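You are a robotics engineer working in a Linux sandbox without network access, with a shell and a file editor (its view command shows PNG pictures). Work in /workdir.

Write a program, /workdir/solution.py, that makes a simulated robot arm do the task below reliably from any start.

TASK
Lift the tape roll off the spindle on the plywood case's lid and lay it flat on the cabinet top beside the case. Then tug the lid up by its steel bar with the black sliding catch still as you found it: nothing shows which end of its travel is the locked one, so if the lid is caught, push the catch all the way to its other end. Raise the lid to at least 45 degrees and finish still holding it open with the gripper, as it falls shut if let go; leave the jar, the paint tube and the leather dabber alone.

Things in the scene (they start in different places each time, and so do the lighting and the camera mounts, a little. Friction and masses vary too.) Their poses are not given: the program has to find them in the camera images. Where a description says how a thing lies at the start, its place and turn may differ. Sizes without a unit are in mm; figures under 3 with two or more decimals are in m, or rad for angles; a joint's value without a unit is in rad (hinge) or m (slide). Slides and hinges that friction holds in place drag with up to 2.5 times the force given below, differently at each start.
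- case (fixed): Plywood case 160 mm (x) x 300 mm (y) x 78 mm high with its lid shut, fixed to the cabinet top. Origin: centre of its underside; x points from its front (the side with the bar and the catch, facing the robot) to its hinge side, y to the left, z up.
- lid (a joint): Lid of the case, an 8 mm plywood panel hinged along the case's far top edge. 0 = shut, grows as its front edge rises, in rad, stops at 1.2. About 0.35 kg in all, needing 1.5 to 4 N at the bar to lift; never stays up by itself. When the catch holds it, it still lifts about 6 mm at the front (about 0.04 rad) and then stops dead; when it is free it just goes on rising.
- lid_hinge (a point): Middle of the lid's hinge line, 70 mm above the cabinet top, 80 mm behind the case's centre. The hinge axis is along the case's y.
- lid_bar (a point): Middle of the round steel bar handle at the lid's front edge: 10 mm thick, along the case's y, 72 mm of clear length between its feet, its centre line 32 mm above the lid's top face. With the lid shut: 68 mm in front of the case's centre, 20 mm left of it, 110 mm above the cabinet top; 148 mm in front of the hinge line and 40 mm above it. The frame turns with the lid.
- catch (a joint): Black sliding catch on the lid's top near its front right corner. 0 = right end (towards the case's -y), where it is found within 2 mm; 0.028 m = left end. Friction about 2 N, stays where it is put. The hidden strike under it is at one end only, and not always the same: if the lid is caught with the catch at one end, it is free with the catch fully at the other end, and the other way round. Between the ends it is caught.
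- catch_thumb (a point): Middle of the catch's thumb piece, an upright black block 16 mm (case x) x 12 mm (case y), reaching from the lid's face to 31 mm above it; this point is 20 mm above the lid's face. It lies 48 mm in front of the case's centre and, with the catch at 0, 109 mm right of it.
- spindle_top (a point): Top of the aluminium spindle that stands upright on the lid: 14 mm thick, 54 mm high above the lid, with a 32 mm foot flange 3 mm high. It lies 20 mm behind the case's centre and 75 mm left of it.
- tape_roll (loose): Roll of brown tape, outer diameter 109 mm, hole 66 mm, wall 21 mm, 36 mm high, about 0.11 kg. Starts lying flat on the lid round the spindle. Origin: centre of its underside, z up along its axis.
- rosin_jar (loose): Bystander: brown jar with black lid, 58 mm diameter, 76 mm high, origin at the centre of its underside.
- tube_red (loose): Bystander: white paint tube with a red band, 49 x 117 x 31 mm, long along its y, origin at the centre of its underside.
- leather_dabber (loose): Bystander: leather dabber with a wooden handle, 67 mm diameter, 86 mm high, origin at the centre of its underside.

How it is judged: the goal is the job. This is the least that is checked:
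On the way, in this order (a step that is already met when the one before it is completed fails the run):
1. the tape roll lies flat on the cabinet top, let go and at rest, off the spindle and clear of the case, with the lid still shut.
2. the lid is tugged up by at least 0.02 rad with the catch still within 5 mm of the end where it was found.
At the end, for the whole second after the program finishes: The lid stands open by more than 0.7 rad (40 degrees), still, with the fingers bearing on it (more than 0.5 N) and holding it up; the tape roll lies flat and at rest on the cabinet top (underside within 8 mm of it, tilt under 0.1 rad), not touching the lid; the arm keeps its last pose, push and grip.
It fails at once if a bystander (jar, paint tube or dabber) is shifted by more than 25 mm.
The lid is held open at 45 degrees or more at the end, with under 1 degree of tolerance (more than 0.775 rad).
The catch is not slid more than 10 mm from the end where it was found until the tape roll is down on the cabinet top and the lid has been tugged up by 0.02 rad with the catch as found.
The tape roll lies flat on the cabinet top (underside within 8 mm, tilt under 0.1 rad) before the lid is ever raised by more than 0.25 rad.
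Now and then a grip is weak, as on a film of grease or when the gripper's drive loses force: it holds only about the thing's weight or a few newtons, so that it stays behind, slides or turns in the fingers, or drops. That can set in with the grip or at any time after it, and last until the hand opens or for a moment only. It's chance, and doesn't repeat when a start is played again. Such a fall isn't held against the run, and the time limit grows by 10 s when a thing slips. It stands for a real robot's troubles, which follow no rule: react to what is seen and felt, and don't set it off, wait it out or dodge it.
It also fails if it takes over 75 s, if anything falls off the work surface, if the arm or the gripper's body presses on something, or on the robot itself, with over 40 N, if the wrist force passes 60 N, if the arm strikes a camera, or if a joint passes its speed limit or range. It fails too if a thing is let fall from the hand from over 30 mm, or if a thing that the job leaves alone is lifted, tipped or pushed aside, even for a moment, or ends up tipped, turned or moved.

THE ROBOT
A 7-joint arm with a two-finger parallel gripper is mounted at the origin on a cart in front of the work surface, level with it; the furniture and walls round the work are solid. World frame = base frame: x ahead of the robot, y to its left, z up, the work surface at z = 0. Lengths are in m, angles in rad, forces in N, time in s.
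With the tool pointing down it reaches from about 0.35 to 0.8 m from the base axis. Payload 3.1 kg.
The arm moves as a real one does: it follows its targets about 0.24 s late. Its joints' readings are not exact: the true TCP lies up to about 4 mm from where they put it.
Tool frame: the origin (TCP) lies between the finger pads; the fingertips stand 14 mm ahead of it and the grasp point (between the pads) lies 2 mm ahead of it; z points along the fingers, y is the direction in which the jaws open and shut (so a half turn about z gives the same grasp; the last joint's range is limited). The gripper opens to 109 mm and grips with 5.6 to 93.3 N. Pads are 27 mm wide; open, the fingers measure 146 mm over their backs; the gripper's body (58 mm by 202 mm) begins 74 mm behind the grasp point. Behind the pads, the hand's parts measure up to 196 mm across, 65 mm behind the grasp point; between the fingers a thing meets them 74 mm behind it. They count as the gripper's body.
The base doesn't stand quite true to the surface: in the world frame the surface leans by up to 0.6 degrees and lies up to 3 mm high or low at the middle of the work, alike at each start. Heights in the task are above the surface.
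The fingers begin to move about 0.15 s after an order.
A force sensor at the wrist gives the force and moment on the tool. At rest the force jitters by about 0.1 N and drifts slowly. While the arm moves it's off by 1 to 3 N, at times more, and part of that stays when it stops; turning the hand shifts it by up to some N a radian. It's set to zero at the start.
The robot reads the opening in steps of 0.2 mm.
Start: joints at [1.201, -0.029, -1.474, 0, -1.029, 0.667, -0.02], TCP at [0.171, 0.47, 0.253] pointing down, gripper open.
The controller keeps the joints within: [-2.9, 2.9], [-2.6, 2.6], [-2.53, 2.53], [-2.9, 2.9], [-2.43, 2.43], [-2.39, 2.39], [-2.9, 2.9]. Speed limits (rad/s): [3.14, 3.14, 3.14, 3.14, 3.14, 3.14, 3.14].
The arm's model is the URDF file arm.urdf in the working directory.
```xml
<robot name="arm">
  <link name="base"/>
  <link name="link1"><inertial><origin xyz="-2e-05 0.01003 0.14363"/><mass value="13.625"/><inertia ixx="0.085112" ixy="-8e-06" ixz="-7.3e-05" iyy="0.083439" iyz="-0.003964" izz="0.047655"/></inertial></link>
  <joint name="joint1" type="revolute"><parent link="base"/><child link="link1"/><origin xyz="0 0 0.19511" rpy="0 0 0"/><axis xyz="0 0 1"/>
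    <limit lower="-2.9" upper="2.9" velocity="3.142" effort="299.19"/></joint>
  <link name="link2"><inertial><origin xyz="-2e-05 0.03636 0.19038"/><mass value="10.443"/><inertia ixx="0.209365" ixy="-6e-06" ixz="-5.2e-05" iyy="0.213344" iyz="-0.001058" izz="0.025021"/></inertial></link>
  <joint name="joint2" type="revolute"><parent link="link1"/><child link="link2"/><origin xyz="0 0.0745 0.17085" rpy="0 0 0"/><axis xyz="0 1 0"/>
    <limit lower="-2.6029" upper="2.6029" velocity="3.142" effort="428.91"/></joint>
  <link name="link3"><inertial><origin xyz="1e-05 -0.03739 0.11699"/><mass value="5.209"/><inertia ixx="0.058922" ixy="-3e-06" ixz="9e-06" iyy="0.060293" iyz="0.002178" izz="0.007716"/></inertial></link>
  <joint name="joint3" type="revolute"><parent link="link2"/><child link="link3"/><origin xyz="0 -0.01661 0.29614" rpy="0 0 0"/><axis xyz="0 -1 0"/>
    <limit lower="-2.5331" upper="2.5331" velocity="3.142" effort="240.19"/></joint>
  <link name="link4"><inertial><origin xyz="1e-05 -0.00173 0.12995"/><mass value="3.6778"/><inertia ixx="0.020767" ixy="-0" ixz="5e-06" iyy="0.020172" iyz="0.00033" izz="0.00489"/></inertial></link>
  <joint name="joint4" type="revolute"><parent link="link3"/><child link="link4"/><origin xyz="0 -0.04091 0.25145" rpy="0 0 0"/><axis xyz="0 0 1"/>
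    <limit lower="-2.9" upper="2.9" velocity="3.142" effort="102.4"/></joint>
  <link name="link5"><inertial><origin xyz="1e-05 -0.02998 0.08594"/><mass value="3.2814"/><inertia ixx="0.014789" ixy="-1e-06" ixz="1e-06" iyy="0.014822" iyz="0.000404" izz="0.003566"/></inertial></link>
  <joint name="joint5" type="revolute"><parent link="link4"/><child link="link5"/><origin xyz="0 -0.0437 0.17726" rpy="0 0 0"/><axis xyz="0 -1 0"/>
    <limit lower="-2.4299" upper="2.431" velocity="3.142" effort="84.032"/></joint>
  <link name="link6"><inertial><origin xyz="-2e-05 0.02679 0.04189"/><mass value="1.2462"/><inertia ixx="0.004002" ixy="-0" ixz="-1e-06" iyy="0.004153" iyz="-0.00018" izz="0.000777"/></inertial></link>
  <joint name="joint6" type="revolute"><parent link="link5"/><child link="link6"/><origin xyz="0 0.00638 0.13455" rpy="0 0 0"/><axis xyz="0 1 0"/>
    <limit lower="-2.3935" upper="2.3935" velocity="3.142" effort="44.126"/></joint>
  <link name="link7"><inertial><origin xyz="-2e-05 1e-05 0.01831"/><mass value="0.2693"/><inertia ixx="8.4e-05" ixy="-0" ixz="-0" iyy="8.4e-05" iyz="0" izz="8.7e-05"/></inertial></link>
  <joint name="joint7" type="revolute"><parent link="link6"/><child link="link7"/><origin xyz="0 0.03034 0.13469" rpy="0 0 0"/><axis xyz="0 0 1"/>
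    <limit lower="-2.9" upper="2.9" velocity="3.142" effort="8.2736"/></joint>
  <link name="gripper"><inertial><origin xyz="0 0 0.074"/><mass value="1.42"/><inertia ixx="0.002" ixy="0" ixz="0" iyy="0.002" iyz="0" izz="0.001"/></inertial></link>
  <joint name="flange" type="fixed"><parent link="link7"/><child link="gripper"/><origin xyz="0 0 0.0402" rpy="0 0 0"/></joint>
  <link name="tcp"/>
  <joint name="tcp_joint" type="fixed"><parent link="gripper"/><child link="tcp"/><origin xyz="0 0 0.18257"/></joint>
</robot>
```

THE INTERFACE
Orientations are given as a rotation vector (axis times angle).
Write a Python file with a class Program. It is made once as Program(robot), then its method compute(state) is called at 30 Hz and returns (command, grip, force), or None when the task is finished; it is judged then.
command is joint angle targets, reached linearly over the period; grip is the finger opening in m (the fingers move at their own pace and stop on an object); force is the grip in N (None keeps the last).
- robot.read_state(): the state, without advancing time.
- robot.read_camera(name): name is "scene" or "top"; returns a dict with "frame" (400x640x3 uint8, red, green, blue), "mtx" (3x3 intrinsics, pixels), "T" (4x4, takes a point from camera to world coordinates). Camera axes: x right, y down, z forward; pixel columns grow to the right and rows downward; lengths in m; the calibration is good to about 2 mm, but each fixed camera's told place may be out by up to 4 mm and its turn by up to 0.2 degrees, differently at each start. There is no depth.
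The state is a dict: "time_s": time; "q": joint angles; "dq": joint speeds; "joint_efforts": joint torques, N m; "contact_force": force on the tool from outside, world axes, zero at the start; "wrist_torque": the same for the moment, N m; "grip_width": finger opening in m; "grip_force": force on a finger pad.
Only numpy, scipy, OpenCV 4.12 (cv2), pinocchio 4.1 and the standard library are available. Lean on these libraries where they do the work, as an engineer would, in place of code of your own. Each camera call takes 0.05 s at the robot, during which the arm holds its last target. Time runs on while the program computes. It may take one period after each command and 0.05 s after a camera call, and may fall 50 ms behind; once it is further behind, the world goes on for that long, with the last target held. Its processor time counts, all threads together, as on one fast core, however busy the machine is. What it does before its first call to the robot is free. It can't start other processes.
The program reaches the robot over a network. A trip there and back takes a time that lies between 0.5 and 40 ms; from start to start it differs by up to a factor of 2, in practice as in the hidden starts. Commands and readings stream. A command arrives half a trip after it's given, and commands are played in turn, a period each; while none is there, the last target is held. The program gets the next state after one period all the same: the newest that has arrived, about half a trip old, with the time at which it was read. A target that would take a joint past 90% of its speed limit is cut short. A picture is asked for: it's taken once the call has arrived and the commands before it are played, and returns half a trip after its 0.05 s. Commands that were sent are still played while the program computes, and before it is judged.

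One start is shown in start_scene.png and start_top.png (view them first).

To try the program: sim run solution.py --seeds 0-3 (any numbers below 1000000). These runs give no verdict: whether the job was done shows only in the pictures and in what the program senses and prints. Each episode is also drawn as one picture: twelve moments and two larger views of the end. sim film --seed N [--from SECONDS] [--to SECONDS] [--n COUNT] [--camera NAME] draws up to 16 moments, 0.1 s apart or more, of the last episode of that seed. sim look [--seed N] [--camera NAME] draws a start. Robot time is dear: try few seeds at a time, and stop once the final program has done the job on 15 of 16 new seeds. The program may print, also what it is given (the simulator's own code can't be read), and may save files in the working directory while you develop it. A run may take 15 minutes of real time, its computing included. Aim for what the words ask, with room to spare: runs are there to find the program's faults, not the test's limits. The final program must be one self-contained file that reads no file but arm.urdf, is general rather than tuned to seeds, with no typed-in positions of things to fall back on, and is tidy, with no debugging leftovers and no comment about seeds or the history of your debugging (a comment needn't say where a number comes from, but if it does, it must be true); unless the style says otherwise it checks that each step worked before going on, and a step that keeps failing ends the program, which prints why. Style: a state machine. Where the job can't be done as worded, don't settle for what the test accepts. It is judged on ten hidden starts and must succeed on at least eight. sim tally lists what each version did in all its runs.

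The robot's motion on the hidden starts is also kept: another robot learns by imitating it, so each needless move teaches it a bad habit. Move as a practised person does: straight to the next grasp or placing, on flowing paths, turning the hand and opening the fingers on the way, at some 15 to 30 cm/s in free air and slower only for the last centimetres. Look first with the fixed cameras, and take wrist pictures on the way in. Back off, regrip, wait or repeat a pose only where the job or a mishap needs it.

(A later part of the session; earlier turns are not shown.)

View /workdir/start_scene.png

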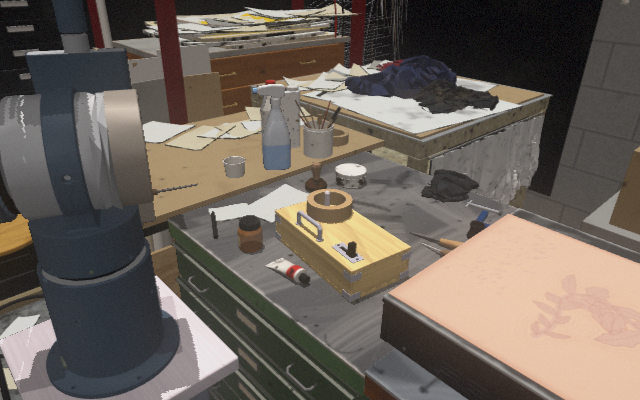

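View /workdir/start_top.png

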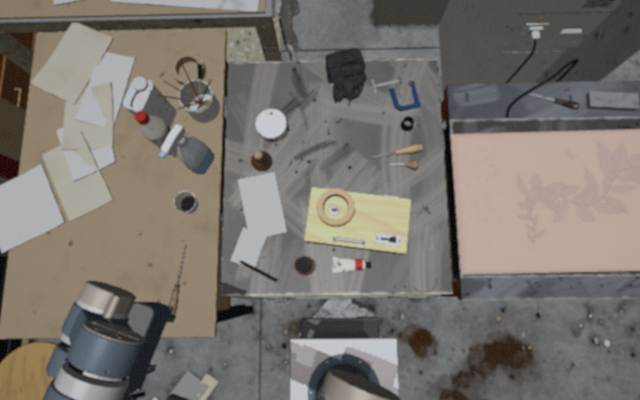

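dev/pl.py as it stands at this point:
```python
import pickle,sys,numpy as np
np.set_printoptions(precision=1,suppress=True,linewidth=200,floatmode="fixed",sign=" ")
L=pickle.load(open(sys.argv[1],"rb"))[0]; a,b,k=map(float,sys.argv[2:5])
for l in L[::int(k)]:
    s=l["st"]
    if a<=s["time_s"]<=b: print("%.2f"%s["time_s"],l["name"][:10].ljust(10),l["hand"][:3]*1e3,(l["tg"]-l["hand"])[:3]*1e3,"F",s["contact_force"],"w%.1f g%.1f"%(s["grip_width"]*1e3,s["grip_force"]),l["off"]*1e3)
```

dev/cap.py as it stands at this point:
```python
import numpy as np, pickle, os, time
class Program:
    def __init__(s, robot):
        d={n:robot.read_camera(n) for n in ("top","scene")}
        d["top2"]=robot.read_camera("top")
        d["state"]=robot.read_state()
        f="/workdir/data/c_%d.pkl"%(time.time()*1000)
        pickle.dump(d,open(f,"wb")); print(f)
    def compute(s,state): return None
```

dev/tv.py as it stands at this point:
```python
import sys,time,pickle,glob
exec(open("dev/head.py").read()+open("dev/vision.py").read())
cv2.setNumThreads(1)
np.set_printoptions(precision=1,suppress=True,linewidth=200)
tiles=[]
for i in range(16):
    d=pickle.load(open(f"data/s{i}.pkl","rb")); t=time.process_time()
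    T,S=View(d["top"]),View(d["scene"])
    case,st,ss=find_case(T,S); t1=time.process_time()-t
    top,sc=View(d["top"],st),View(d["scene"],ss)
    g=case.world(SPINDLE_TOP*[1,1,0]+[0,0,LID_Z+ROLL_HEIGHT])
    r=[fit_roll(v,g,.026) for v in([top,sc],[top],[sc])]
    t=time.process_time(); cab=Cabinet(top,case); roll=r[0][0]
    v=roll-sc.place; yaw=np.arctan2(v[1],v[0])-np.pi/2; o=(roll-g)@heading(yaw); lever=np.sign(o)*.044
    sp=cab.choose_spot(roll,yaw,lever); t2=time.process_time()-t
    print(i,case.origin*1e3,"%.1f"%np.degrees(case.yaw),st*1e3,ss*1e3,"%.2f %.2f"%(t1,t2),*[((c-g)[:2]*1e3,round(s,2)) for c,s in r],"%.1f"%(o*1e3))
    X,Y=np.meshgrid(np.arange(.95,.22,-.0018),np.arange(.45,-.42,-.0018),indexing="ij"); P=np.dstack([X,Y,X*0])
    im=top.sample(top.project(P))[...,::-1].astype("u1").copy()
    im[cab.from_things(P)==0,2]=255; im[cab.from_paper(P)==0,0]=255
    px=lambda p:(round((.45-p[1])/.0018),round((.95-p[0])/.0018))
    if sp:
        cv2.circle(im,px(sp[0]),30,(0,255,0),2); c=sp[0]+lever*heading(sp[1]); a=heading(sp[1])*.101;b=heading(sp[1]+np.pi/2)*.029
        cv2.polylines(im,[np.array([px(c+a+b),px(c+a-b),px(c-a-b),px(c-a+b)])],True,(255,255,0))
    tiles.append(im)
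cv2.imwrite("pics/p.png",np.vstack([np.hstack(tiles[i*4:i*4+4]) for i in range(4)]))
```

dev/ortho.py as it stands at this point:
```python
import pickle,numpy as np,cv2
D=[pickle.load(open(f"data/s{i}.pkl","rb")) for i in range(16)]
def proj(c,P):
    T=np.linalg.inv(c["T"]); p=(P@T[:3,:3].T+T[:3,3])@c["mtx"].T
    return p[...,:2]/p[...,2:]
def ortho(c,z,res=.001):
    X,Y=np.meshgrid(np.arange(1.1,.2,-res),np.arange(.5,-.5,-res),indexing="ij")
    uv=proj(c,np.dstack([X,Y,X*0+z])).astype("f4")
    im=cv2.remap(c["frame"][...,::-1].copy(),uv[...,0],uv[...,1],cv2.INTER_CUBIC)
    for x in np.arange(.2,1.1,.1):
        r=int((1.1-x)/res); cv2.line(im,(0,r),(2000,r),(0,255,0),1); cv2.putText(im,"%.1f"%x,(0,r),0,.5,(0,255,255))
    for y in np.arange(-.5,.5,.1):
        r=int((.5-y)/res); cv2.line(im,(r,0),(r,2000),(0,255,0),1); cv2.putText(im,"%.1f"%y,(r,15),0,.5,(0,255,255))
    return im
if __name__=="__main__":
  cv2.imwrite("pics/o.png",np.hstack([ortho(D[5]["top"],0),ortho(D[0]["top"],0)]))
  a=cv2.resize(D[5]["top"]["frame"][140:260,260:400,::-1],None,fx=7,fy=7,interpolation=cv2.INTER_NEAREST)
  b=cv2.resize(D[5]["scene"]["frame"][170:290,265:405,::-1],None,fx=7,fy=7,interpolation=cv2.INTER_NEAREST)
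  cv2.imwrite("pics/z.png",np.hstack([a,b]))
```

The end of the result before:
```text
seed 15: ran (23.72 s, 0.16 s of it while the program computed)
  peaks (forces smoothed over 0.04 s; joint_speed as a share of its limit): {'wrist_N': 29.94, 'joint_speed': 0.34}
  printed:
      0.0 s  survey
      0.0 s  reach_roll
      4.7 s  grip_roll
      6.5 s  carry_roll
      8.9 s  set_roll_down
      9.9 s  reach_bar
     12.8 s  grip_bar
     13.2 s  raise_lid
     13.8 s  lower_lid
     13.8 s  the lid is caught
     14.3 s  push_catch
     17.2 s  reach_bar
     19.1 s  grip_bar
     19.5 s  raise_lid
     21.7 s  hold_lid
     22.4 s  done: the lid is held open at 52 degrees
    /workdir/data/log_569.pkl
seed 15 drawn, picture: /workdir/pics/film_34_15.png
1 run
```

```bash
cd /workdir; python dev/pl.py data/log_569.pkl 19 23 3
```

View /workdir/pics/film_34_15.png

```text
19.02 reach_bar  [520.8 -51.2 116.5] [ 0.2  0.7 -8.5] F [-1.3 -2.5 -0.8] w36.1 g0.0 [-2.8  2.5  0.0]
19.12 reach_bar  [520.2 -50.8 111.7] [ 0.8  0.4 -3.6] F [-1.8 -1.3 -1.0] w36.1 g0.0 [-2.8  2.5  0.0]
19.22 grip_bar   [520.6 -50.7 109.7] [ 0.4  0.2 -1.7] F [-1.3 -2.5 -0.2] w36.1 g0.0 [-2.8  2.5  0.0]
19.32 grip_bar   [521.2 -50.6 109.2] [-0.2  0.2 -1.2] F [-1.4 -1.8 -0.0] w36.1 g0.0 [-2.8  2.5  0.0]
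19.42 grip_bar   [521.3 -50.6 108.9] [-0.4  0.1 -0.8] F [-1.3 -1.8  0.1] w27.9 g0.0 [-2.8  2.5  0.0]
19.52 raise_lid  [521.0 -50.4 108.6] [ 0.0 -0.1 -0.1] F [-3.0  0.6  2.5] w9.5 g23.4 [-2.8  2.5  0.0]
19.62 raise_lid  [521.1 -50.4 108.5] [ 0.4 -0.4  1.8] F [-2.4 -1.0  2.2] w9.7 g24.0 [-2.8  2.5  0.0]
19.72 raise_lid  [521.1 -50.4 108.5] [ 0.8 -0.6  3.8] F [-2.8 -1.1  5.0] w9.7 g24.0 [-2.8  2.5  0.0]
19.82 raise_lid  [521.1 -50.4 108.6] [ 1.3 -0.9  5.7] F [-2.1 -1.1 -0.9] w9.7 g24.0 [-2.8  2.5  0.0]
19.92 raise_lid  [521.3 -50.5 109.3] [ 1.6 -1.1  6.8] F [-1.4 -1.2 -3.0] w9.7 g24.0 [-2.8  2.5  0.0]
20.02 raise_lid  [521.8 -50.8 111.6] [ 1.7 -1.2  6.5] F [-1.2 -1.1 -2.4] w9.7 g24.0 [-2.8  2.5  0.0]
20.12 raise_lid  [522.3 -51.1 113.6] [ 1.7 -1.2  6.2] F [-1.1 -0.8 -3.5] w9.7 g24.0 [-2.8  2.5  0.0]
20.22 raise_lid  [522.8 -51.4 115.6] [ 1.8 -1.2  6.1] F [-1.1 -0.4 -3.6] w9.7 g24.0 [-2.8  2.5  0.0]
20.32 raise_lid  [523.3 -51.7 117.6] [ 2.3 -1.5  7.2] F [-0.6  0.6 -3.7] w9.7 g24.0 [-2.8  2.5  0.0]
20.42 raise_lid  [523.9 -52.0 119.5] [ 4.1 -2.6 11.8] F [-0.3  0.3 -4.3] w9.7 g24.0 [-2.8  2.5  0.0]
20.52 raise_lid  [524.6 -52.5 122.1] [ 7.5 -4.6 19.1] F [-0.3  0.2 -4.1] w9.7 g24.0 [-2.8  2.5  0.0]
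20.62 raise_lid  [526.1 -53.3 126.6] [11.4 -7.0 25.1] F [-0.3 -0.3 -4.1] w9.7 g24.0 [-2.8  2.5  0.0]
20.72 raise_lid  [528.5 -54.7 133.5] [15.1 -9.1 28.1] F [-2.0  0.6 -4.6] w9.7 g24.0 [-2.8  2.5  0.0]
20.82 raise_lid  [532.1 -56.8 142.2] [ 18.2 -11.0  28.9] F [-2.0  1.9 -2.5] w9.7 g24.0 [-2.8  2.5  0.0]
20.92 raise_lid  [536.6 -59.5 151.5] [ 21.1 -12.7  28.4] F [-3.2  2.4 -2.7] w9.7 g24.0 [-2.8  2.5  0.0]
21.02 raise_lid  [541.9 -62.7 161.0] [ 23.7 -14.2  27.0] F [-5.1  4.0 -0.3] w9.7 g24.0 [-2.8  2.5  0.0]
21.12 raise_lid  [548.0 -66.3 170.2] [ 26.0 -15.6  25.1] F [-6.6  2.7 -0.2] w9.7 g24.0 [-2.8  2.5  0.0]
21.22 raise_lid  [554.8 -70.4 179.1] [ 27.8 -16.6  22.9] F [-6.2  3.3  2.7] w9.7 g24.0 [-2.8  2.5  0.0]
21.32 raise_lid  [562.2 -74.8 187.4] [ 27.8 -16.6  19.7] F [-7.3  3.2  4.6] w9.7 g24.0 [-2.8  2.5  0.0]
21.42 raise_lid  [570.1 -79.5 195.0] [ 25.8 -15.3  15.9] F [-6.4  5.3  5.3] w9.7 g24.0 [-2.8  2.5  0.0]
21.52 raise_lid  [580.9 -85.9 200.1] [ 19.0 -11.3  13.2] F [-2.9 -0.1  0.1] w17.9 g1.2 [-2.8  2.5  0.0]
21.62 raise_lid  [589.4 -91.6 203.0] [12.7 -6.8 11.1] F [-2.0 -1.5  0.0] w34.9 g0.6 [-2.8  2.5  0.0]
21.72 hold_lid   [593.9 -94.5 205.9] [ 8.2 -4.0  8.3] F [-2.5 -2.0 -0.1] w39.3 g1.0 [-2.8  2.5  0.0]
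21.82 hold_lid   [597.5 -96.7 207.8] [ 4.7 -1.8  6.4] F [-3.5  0.7  1.5] w39.8 g1.8 [-2.8  2.5  0.0]
21.92 hold_lid   [598.3 -97.3 209.6] [ 3.8 -1.3  4.6] F [-4.2  3.9  7.3] w36.9 g4.1 [-2.8  2.5  0.0]
22.02 hold_lid   [594.2 -94.8 214.6] [ 8.0 -3.7 -0.4] F [-9.7  9.2 21.1] w19.9 g10.9 [-2.8  2.5  0.0]
22.12 hold_lid   [592.7 -93.9 218.4] [ 9.5 -4.6 -4.2] F [-10.8   7.5  23.2] w9.7 g24.0 [-2.8  2.5  0.0]
22.22 hold_lid   [592.8 -94.0 218.4] [ 9.4 -4.5 -4.2] F [-11.3   9.6  23.0] w9.7 g24.0 [-2.8  2.5  0.0]
22.32 hold_lid   [592.7 -94.0 218.4] [ 9.4 -4.6 -4.2] F [-10.8  10.5  23.3] w9.7 g24.0 [-2.8  2.5  0.0]
```

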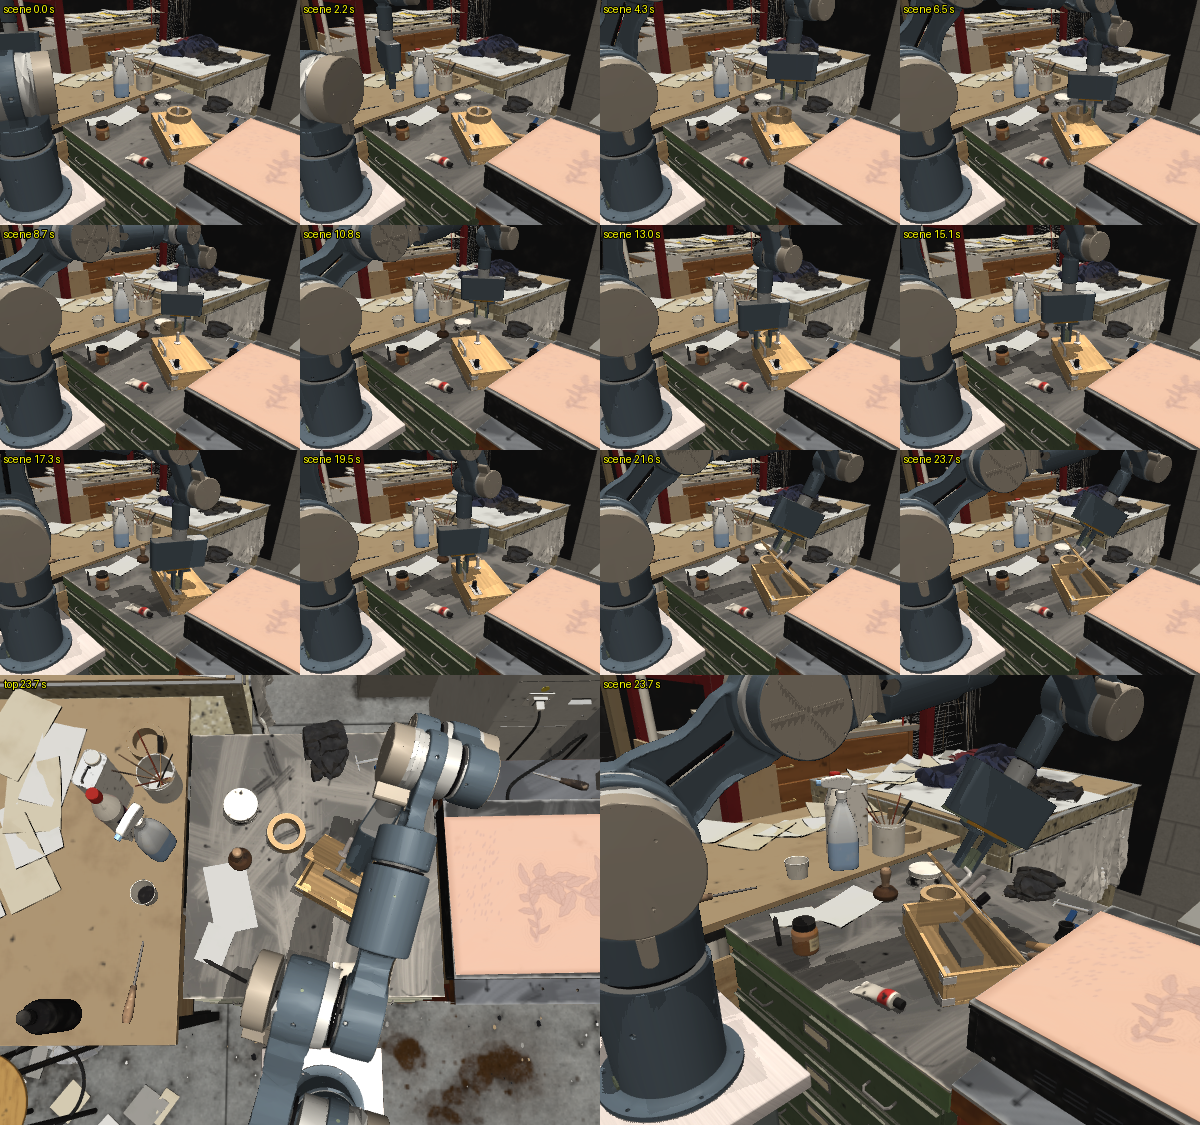

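```bash
cd /workdir; sed -i 's/>.55/>.03/; s/<.4:/<1.1:/; s/,.04,/,.05,/' dev/drop2.py; cat dev/w.py dev/drop2.py > dev/wd.py; sim run dev/wd.py --seeds 7 | tail -14; sim run solution.py --seeds 100-103
```

```text
      6.1 s  carry_roll
      8.5 s  set_roll_down
      9.7 s  reach_bar
     12.8 s  grip_bar
     13.1 s  raise_lid
     15.2 s  the bar slipped out of the fingers
     15.2 s  reach_bar
     16.9 s  grip_bar
     17.2 s  raise_lid
     19.4 s  hold_lid
     20.1 s  done: the lid is held open at 54 degrees
    /workdir/data/log_490.pkl
seed 7 drawn, picture: /workdir/pics/film_35_7.png
1 run
seed 100: ran (23.97 s, 0.17 s of it while the program computed)
  peaks (forces smoothed over 0.04 s; joint_speed as a share of its limit): {'wrist_N': 26.66, 'joint_speed': 0.39}
  printed:
      0.0 s  survey
      0.0 s  reach_roll
      4.6 s  grip_roll
      6.4 s  carry_roll
      9.1 s  set_roll_down
     10.2 s  reach_bar
     12.8 s  grip_bar
     13.2 s  raise_lid
     13.9 s  lower_lid
     13.9 s  the lid is caught
     14.4 s  push_catch
     17.5 s  reach_bar
     19.4 s  grip_bar
     19.8 s  raise_lid
     21.9 s  hold_lid
     22.6 s  done: the lid is held open at 54 degrees
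seed 101: ran (17.05 s, 0.38 s of it while the program computed)
  peaks (forces smoothed over 0.04 s; joint_speed as a share of its limit): {'wrist_N': 20.92, 'joint_speed': 0.41}
  printed:
      0.0 s  survey
      0.0 s  reach_roll
      4.5 s  grip_roll
      6.3 s  carry_roll
      8.9 s  set_roll_down
     10.0 s  reach_bar
     12.5 s  grip_bar
     12.9 s  raise_lid
     15.0 s  hold_lid
     15.7 s  done: the lid is held open at 53 degrees
seed 102: ran (16.71 s, 0.28 s of it while the program computed)
  peaks (forces smoothed over 0.04 s; joint_speed as a share of its limit): {'wrist_N': 21.96, 'joint_speed': 0.37}
  printed:
      0.0 s  survey
      0.0 s  reach_roll
      4.1 s  grip_roll
      5.9 s  carry_roll
      8.4 s  set_roll_down
      9.5 s  reach_bar
     12.2 s  grip_bar
     12.6 s  raise_lid
     14.7 s  hold_lid
     15.4 s  done: the lid is held open at 53 degrees
seed 103: ran (23.71 s, 0.31 s of it while the program computed)
  peaks (forces smoothed over 0.04 s; joint_speed as a share of its limit): {'wrist_N': 21.55, 'joint_speed': 0.35}
  printed:
      0.0 s  survey
      0.0 s  reach_roll
      4.7 s  grip_roll
      6.4 s  carry_roll
      9.0 s  set_roll_down
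     10.1 s  reach_bar
     12.8 s  grip_bar
     13.2 s  raise_lid
     13.8 s  lower_lid
     13.8 s  the lid is caught
     14.2 s  push_catch
     17.2 s  reach_bar
     19.1 s  grip_bar
     19.5 s  raise_lid
     21.7 s  hold_lid
     22.4 s  done: the lid is held open at 54 degrees
seed 100 drawn, picture: /workdir/pics/film_39_100.png
seed 101 drawn, picture: /workdir/pics/film_39_101.png
seed 102 drawn, picture: /workdir/pics/film_39_102.png
seed 103 drawn, picture: /workdir/pics/film_39_103.png
4 run
```

```bash
cd /workdir; for r in 104-107 108-111 112-115; do sim run solution.py --seeds $r | grep -v "s  \(survey\|reach_roll\|grip_roll\|carry_roll\|set_roll_down\|reach_bar\|grip_bar\|raise_lid\|hold_lid\|lower_lid\|push_catch\)$\|printed\|drawn"; done
python - <<'E'
import cv2,numpy as np,glob
t=[cv2.imread(sorted(glob.glob(f"pics/film_*_{i}.png"))[-1])[675:] for i in range(100,116)]
t=[np.hstack([a[50:350,160:470],a[110:410,760:1080]]) for a in t]
for i,a in enumerate(t): cv2.putText(a,str(100+i),(4,20),0,.7,(0,255,255),2)
for k in(0,1): cv2.imwrite(f"pics/end{k}.png",cv2.resize(np.vstack([np.hstack(t[8*k+2*i:8*k+2*i+2]) for i in range(4)]),None,fx=1.4,fy=1.4,interpolation=cv2.INTER_CUBIC))
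E
```

View /workdir/pics/end0.png

View /workdir/pics/end1.png

```text
seed 104: ran (24.24 s, 0.52 s of it while the program computed)
  peaks (forces smoothed over 0.04 s; joint_speed as a share of its limit): {'wrist_N': 24.57, 'joint_speed': 0.39}
     14.2 s  the lid is caught
     22.9 s  done: the lid is held open at 54 degrees
seed 105: ran (16.72 s, 0.32 s of it while the program computed)
  peaks (forces smoothed over 0.04 s; joint_speed as a share of its limit): {'wrist_N': 15.94, 'joint_speed': 0.34}
     15.4 s  done: the lid is held open at 53 degrees
seed 106: ran (24.06 s, 0.3 s of it while the program computed)
  peaks (forces smoothed over 0.04 s; joint_speed as a share of its limit): {'wrist_N': 22.13, 'joint_speed': 0.47}
     14.1 s  the lid is caught
     22.7 s  done: the lid is held open at 54 degrees
seed 107: ran (17.05 s, 0.34 s of it while the program computed)
  peaks (forces smoothed over 0.04 s; joint_speed as a share of its limit): {'wrist_N': 21.99, 'joint_speed': 0.38}
     15.7 s  done: the lid is held open at 54 degrees
4 run
seed 108: ran (17.37 s, 0.44 s of it while the program computed)
  peaks (forces smoothed over 0.04 s; joint_speed as a share of its limit): {'wrist_N': 18.55, 'joint_speed': 0.41}
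     16.0 s  done: the lid is held open at 53 degrees
seed 109: ran (23.64 s, 0.33 s of it while the program computed)
  peaks (forces smoothed over 0.04 s; joint_speed as a share of its limit): {'wrist_N': 26.35, 'joint_speed': 0.36}
     13.6 s  the lid is caught
     22.3 s  done: the lid is held open at 54 degrees
seed 110: stopped at 18.55 s: the force at the wrist passed 60 N (18.55 s, 0.46 s of it while the program computed)
  peaks (forces smoothed over 0.04 s; joint_speed as a share of its limit): {'wrist_N': 60.4, 'joint_speed': 0.27}
     14.1 s  the lid is caught
seed 111: ran (2.75 s, 0.83 s of it while the program computed)
  peaks (forces smoothed over 0.04 s; joint_speed as a share of its limit): {'wrist_N': 1.01, 'joint_speed': 0.04}
      0.0 s  the roll is not on the spindle in the pictures
      0.7 s  the roll is not on the spindle in the pictures
      1.1 s  giving up: the roll is not on the spindle in the pictures, 3 times
4 run
seed 112: ran (23.18 s, 0.32 s of it while the program computed)
  peaks (forces smoothed over 0.04 s; joint_speed as a share of its limit): {'wrist_N': 19.08, 'joint_speed': 0.34}
     13.3 s  the lid is caught
     21.9 s  done: the lid is held open at 54 degrees
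seed 113: ran (17.27 s, 0.34 s of it while the program computed)
  peaks (forces smoothed over 0.04 s; joint_speed as a share of its limit): {'wrist_N': 16.25, 'joint_speed': 0.35}
     15.9 s  done: the lid is held open at 53 degrees
seed 114: ran (24.13 s, 0.3 s of it while the program computed)
  peaks (forces smoothed over 0.04 s; joint_speed as a share of its limit): {'wrist_N': 25.81, 'joint_speed': 0.39}
     14.0 s  the lid is caught
     22.8 s  done: the lid is held open at 54 degrees
seed 115: ran (17.02 s, 0.35 s of it while the program computed)
  peaks (forces smoothed over 0.04 s; joint_speed as a share of its limit): {'wrist_N': 19.6, 'joint_speed': 0.33}
     15.7 s  done: the lid is held open at 54 degrees
4 run
```

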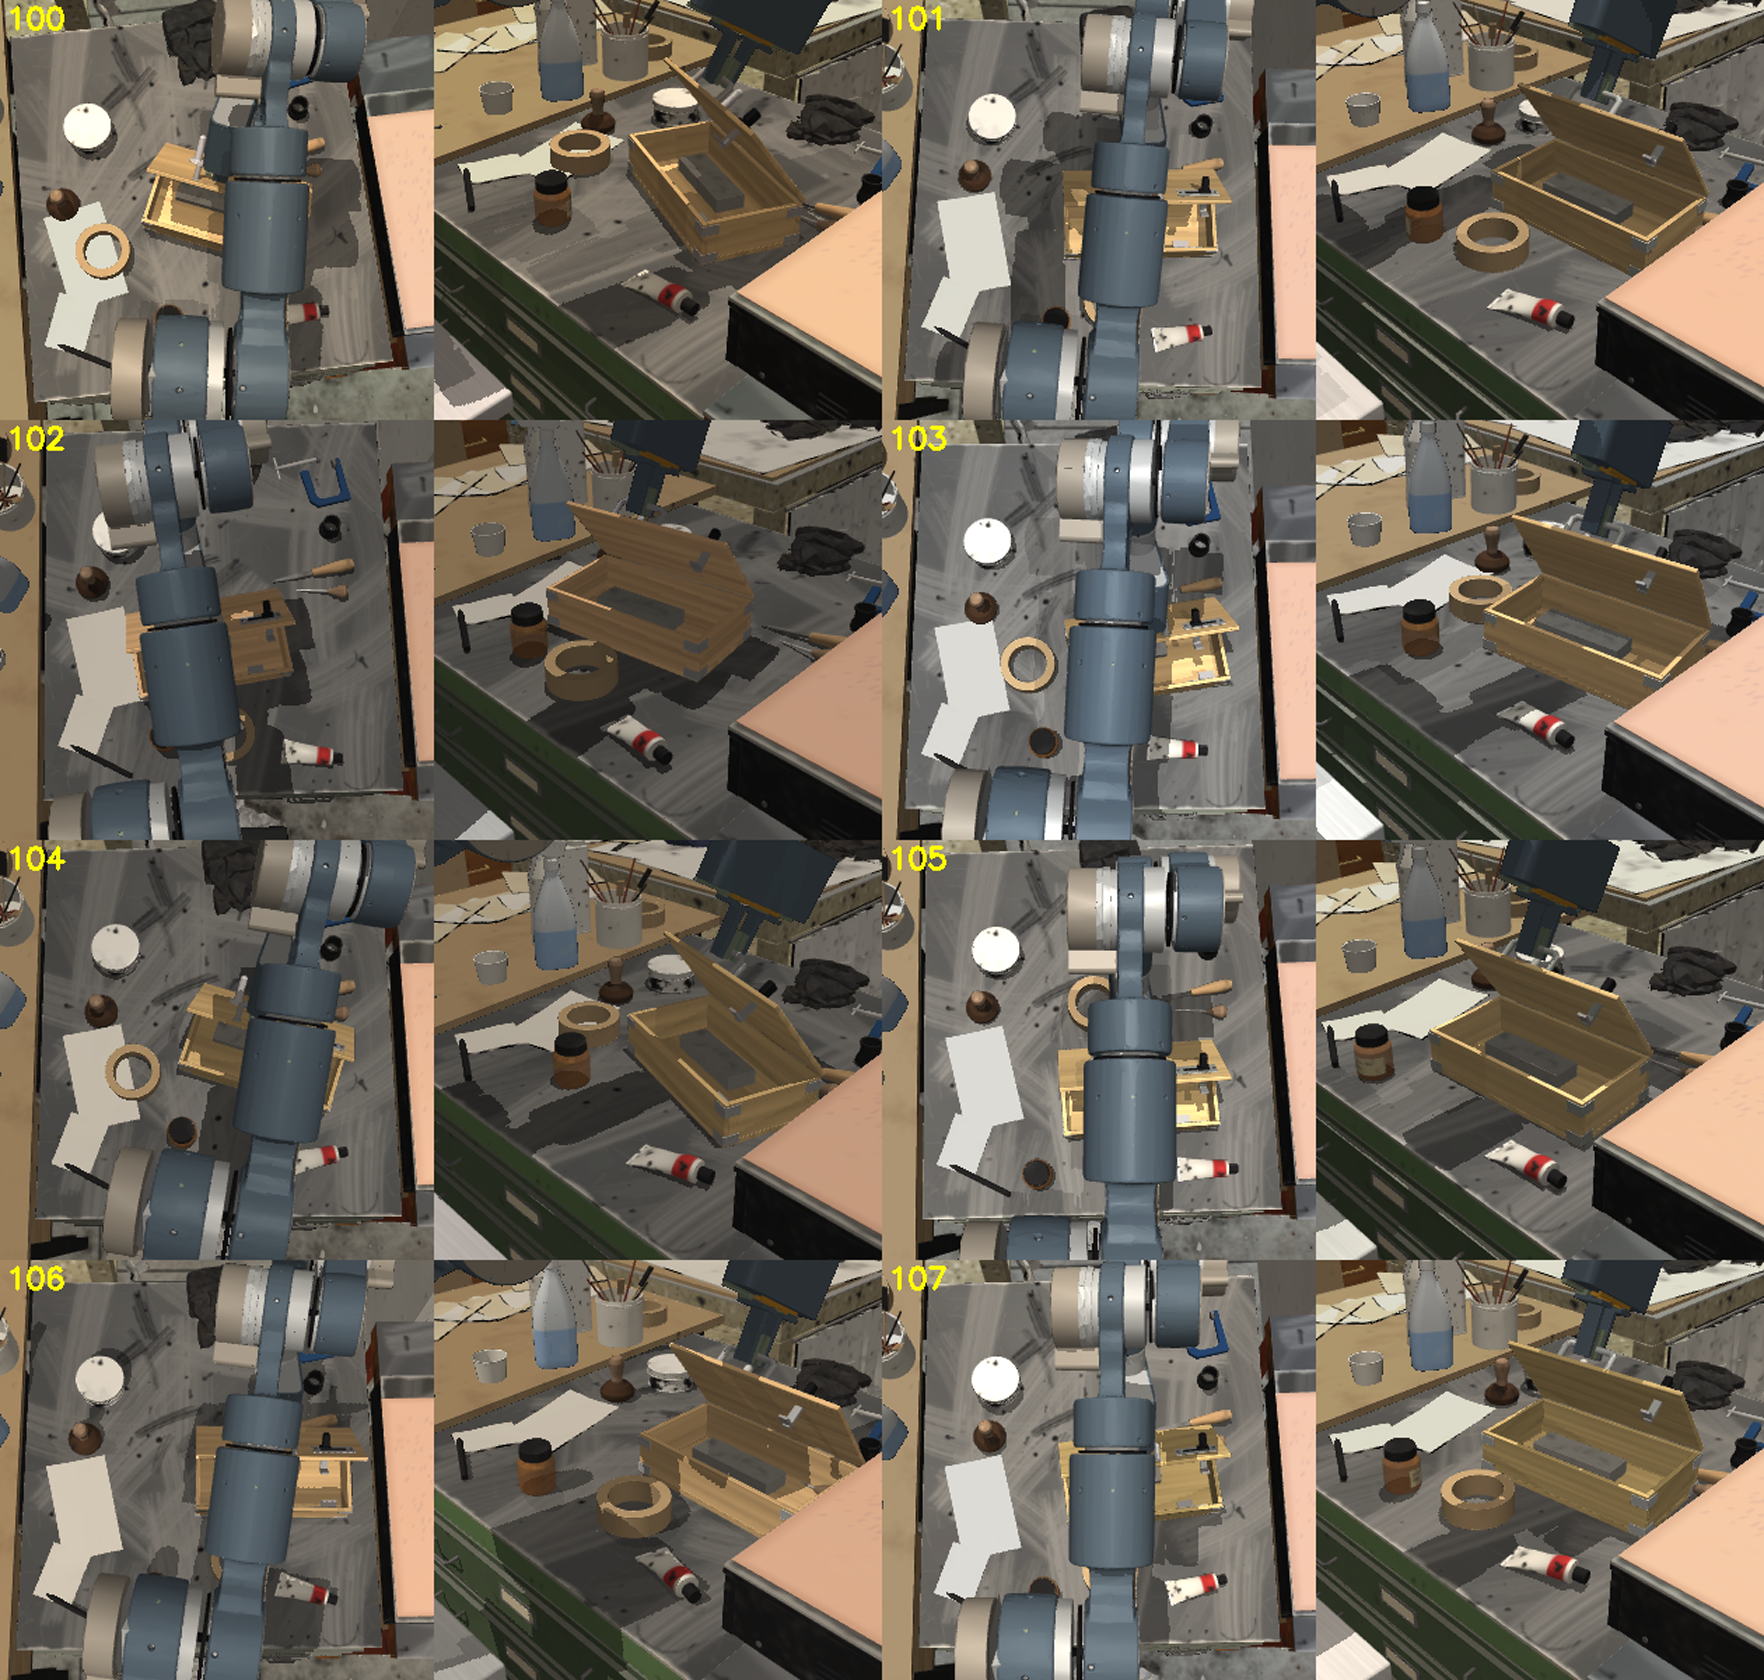

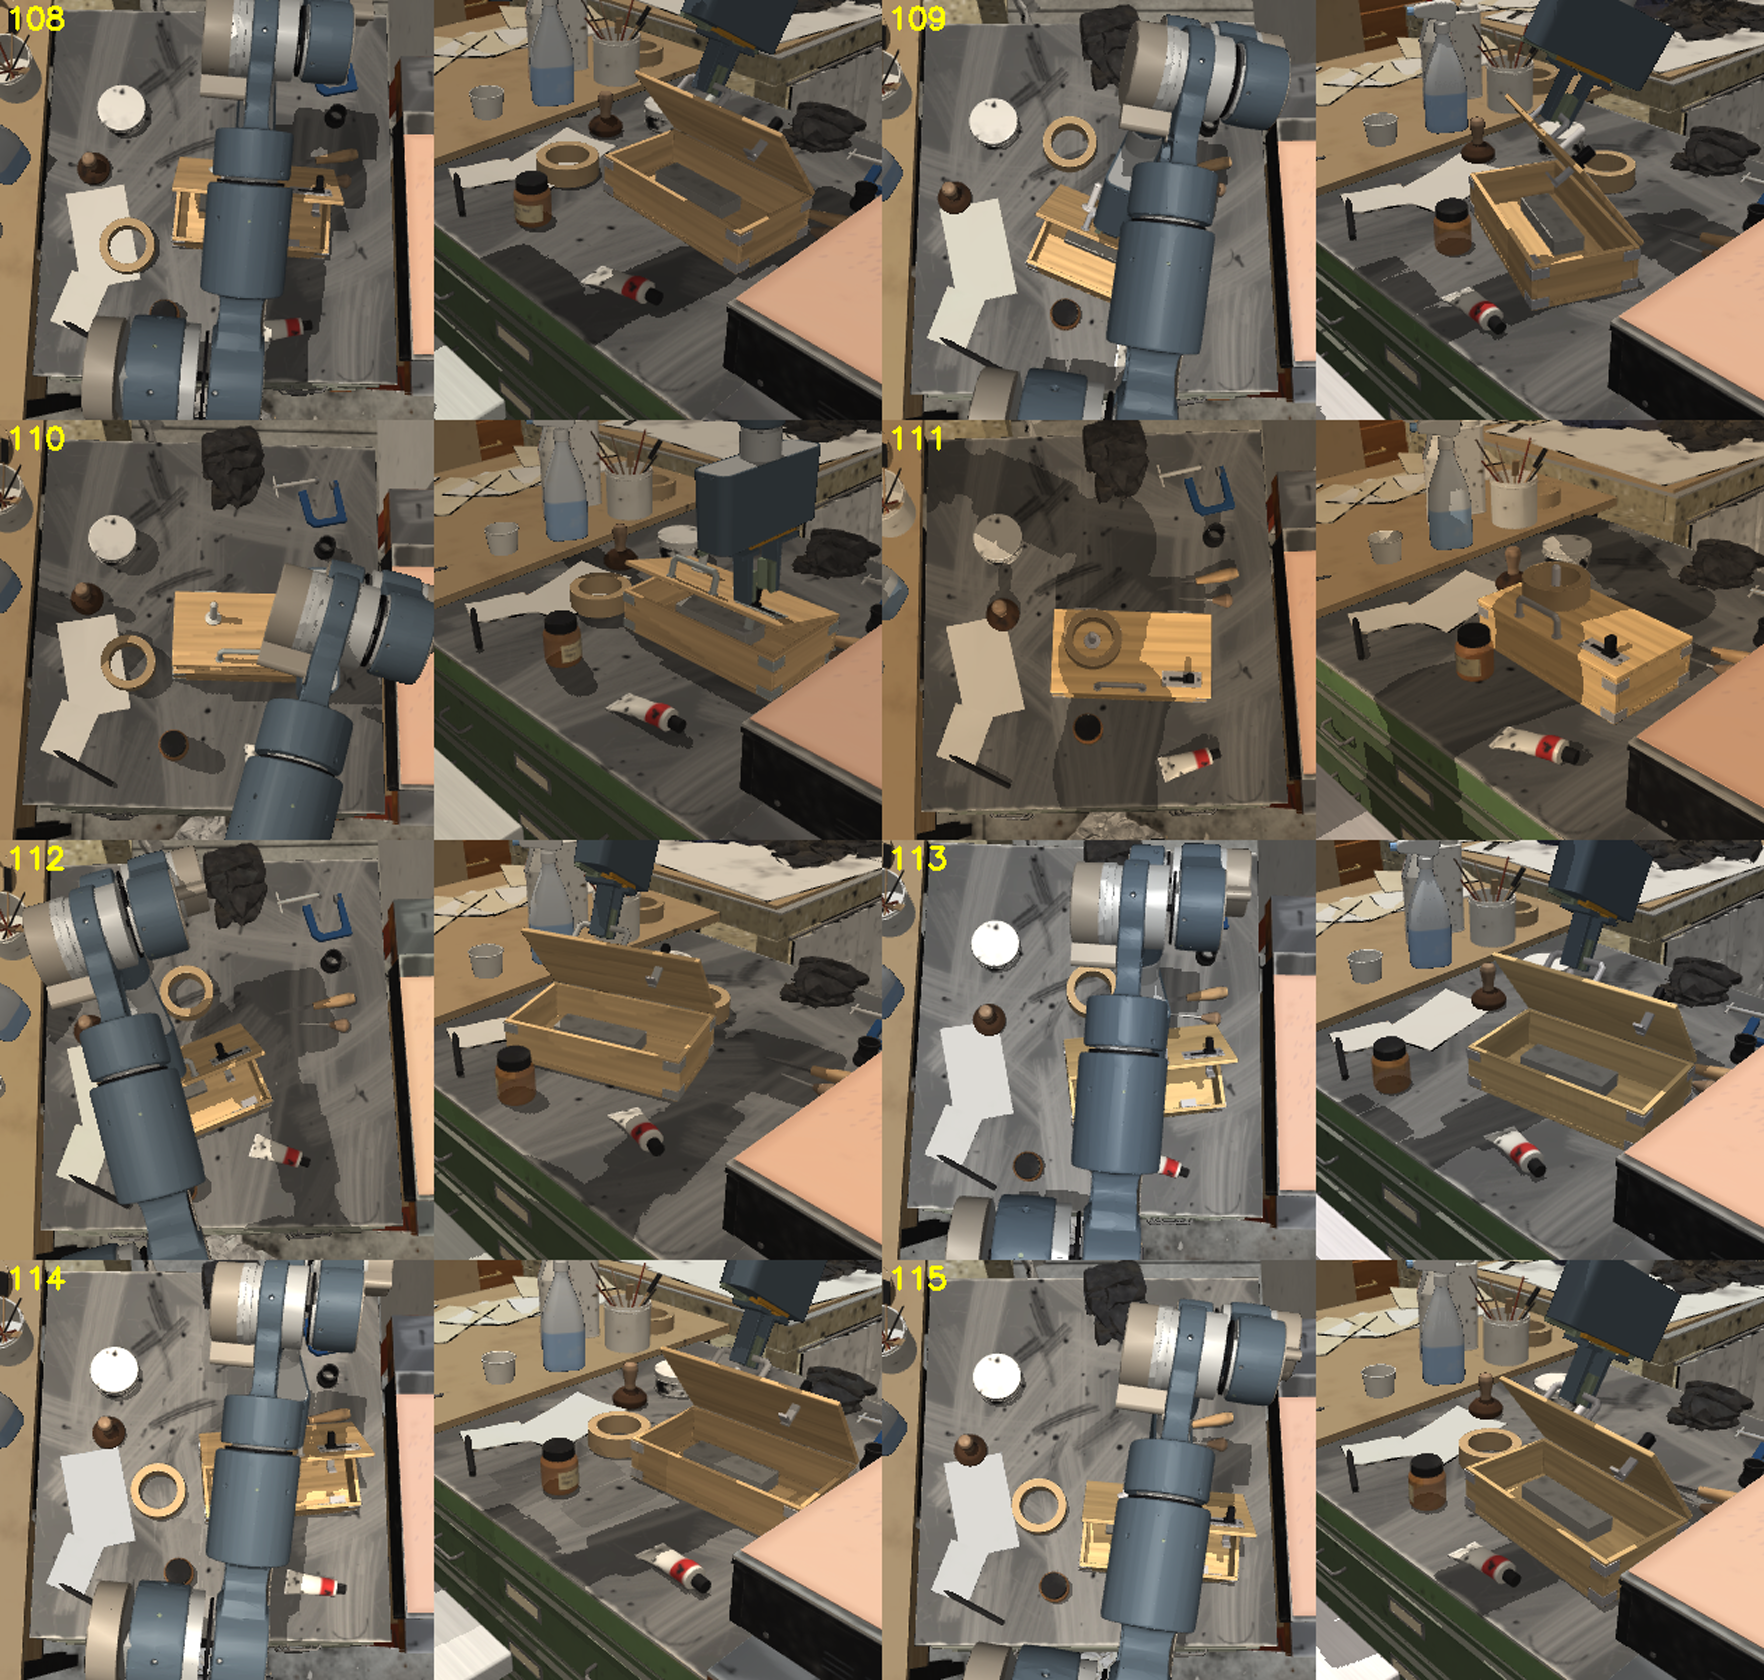

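```bash
cd /workdir; sim run dev/cap.py --seeds 111 | grep pkl | xargs -I{} mv {} data/s16.pkl; i=17; for f in $(sim run dev/cap.py --seeds 200-230 | grep pkl); do mv $f data/s$i.pkl; i=$((i+1)); done; ls data | wc -l
cat > dev/tv.py <<'E'
import sys,time,pickle,glob
exec(open("solution.py").read())
cv2.setNumThreads(1)
np.set_printoptions(precision=1,suppress=True,linewidth=200)
tiles=[];zoom=[]
for i in range(int(sys.argv[1]),int(sys.argv[2])):
    d=pickle.load(open(f"data/s{i}.pkl","rb"))
    case,st,ss=find_case(View(d["top"]),View(d["scene"]))
    top,sc=View(d["top"],st),View(d["scene"],ss)
    g=case.world(SPINDLE_TOP*[1,1,0]+[0,0,LID_Z+ROLL_HEIGHT])
    r=[fit_roll(v,g,.03) for v in([top,sc],[top],[sc])]
    cab=Cabinet(top,case); roll=r[0][0]
    v=roll-sc.place; yaw=np.arctan2(v[1],v[0])-np.pi/2; o=(roll-g)@heading(yaw); lever=np.sign(o)*.044
    sp=cab.choose_spot(roll,yaw,lever)
    print(i,case.origin*1e3,"%.1f"%np.degrees(case.yaw),st*1e3,*["%s %.2f"%((c-g)[:2]*1e3,s) for c,s in r],sp is None)
    X,Y=np.meshgrid(np.arange(.9,.25,-.0026),np.arange(.42,-.38,-.0026),indexing="ij"); P=np.dstack([X,Y,X*0])
    im=top.sample(top.project(P))[...,::-1].astype("u1").copy()
    im[cab.from_things(P)==0,2]=255; im[cab.from_paper(P)==0,0]=255
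    px=lambda p:(round((.42-p[1])/.0026),round((.9-p[0])/.0026))
    if sp:
        cv2.circle(im,px(sp[0]),21,(0,255,0),2); c=sp[0]+lever*heading(sp[1]); a=heading(sp[1])*.101;b=heading(sp[1]+np.pi/2)*.029
        cv2.polylines(im,[np.array([px(c+a+b),px(c+a-b),px(c-a-b),px(c-a+b)])],True,(255,255,0))
    cv2.putText(im,str(i),(4,20),0,.7,(0,255,255),2); tiles.append(im)
    row=[]
    for v in(top,sc):
        c=v.project(g-.01*UP).astype(int); k=4; h=(28,30)
        im=cv2.resize(v.image[c[1]-h[0]:c[1]+h[0],c[0]-h[1]:c[0]+h[1],::-1].astype("u1"),None,fx=k,fy=k,interpolation=cv2.INTER_CUBIC)
        a=heading(np.linspace(0,6.28,16))
        for p in v.project(np.vstack([roll+a*ROLL_OUTER,roll+a*ROLL_INNER,g+.018*UP])): cv2.circle(im,tuple(np.round((p-c+h[::-1]+.5)*k-.5).astype(int)),1,(255,0,0),-1)
        row.append(im)
    zoom.append(np.hstack(row))
def sheet(t,n,f):
    while len(t)%n:t.append(t[0]*0)
    cv2.imwrite(f,np.vstack([np.hstack(t[i:i+n]) for i in range(0,len(t),n)]))
sheet(tiles,6,"pics/p.png");sheet(zoom,4,"pics/z.png")
E
OPENBLAS_NUM_THREADS=1 python dev/tv.py 16 48
```

View /workdir/pics/p.png

View /workdir/pics/z.png

```text
64
16 [568.6 -40.8   0.1] -3.7 [0.7 1.7 1.7] [ 1. -1.] 0.14 [ 5. 21.] 0.14 [ 0.2 -0.2] 0.21 False
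Traceback (most recent call last):
  File "/workdir/dev/tv.py", line 8, in <module>
    case,st,ss=find_case(View(d["top"]),View(d["scene"]))
    ^^^^^^^^^^
TypeError: cannot unpack non-iterable NoneType object
```

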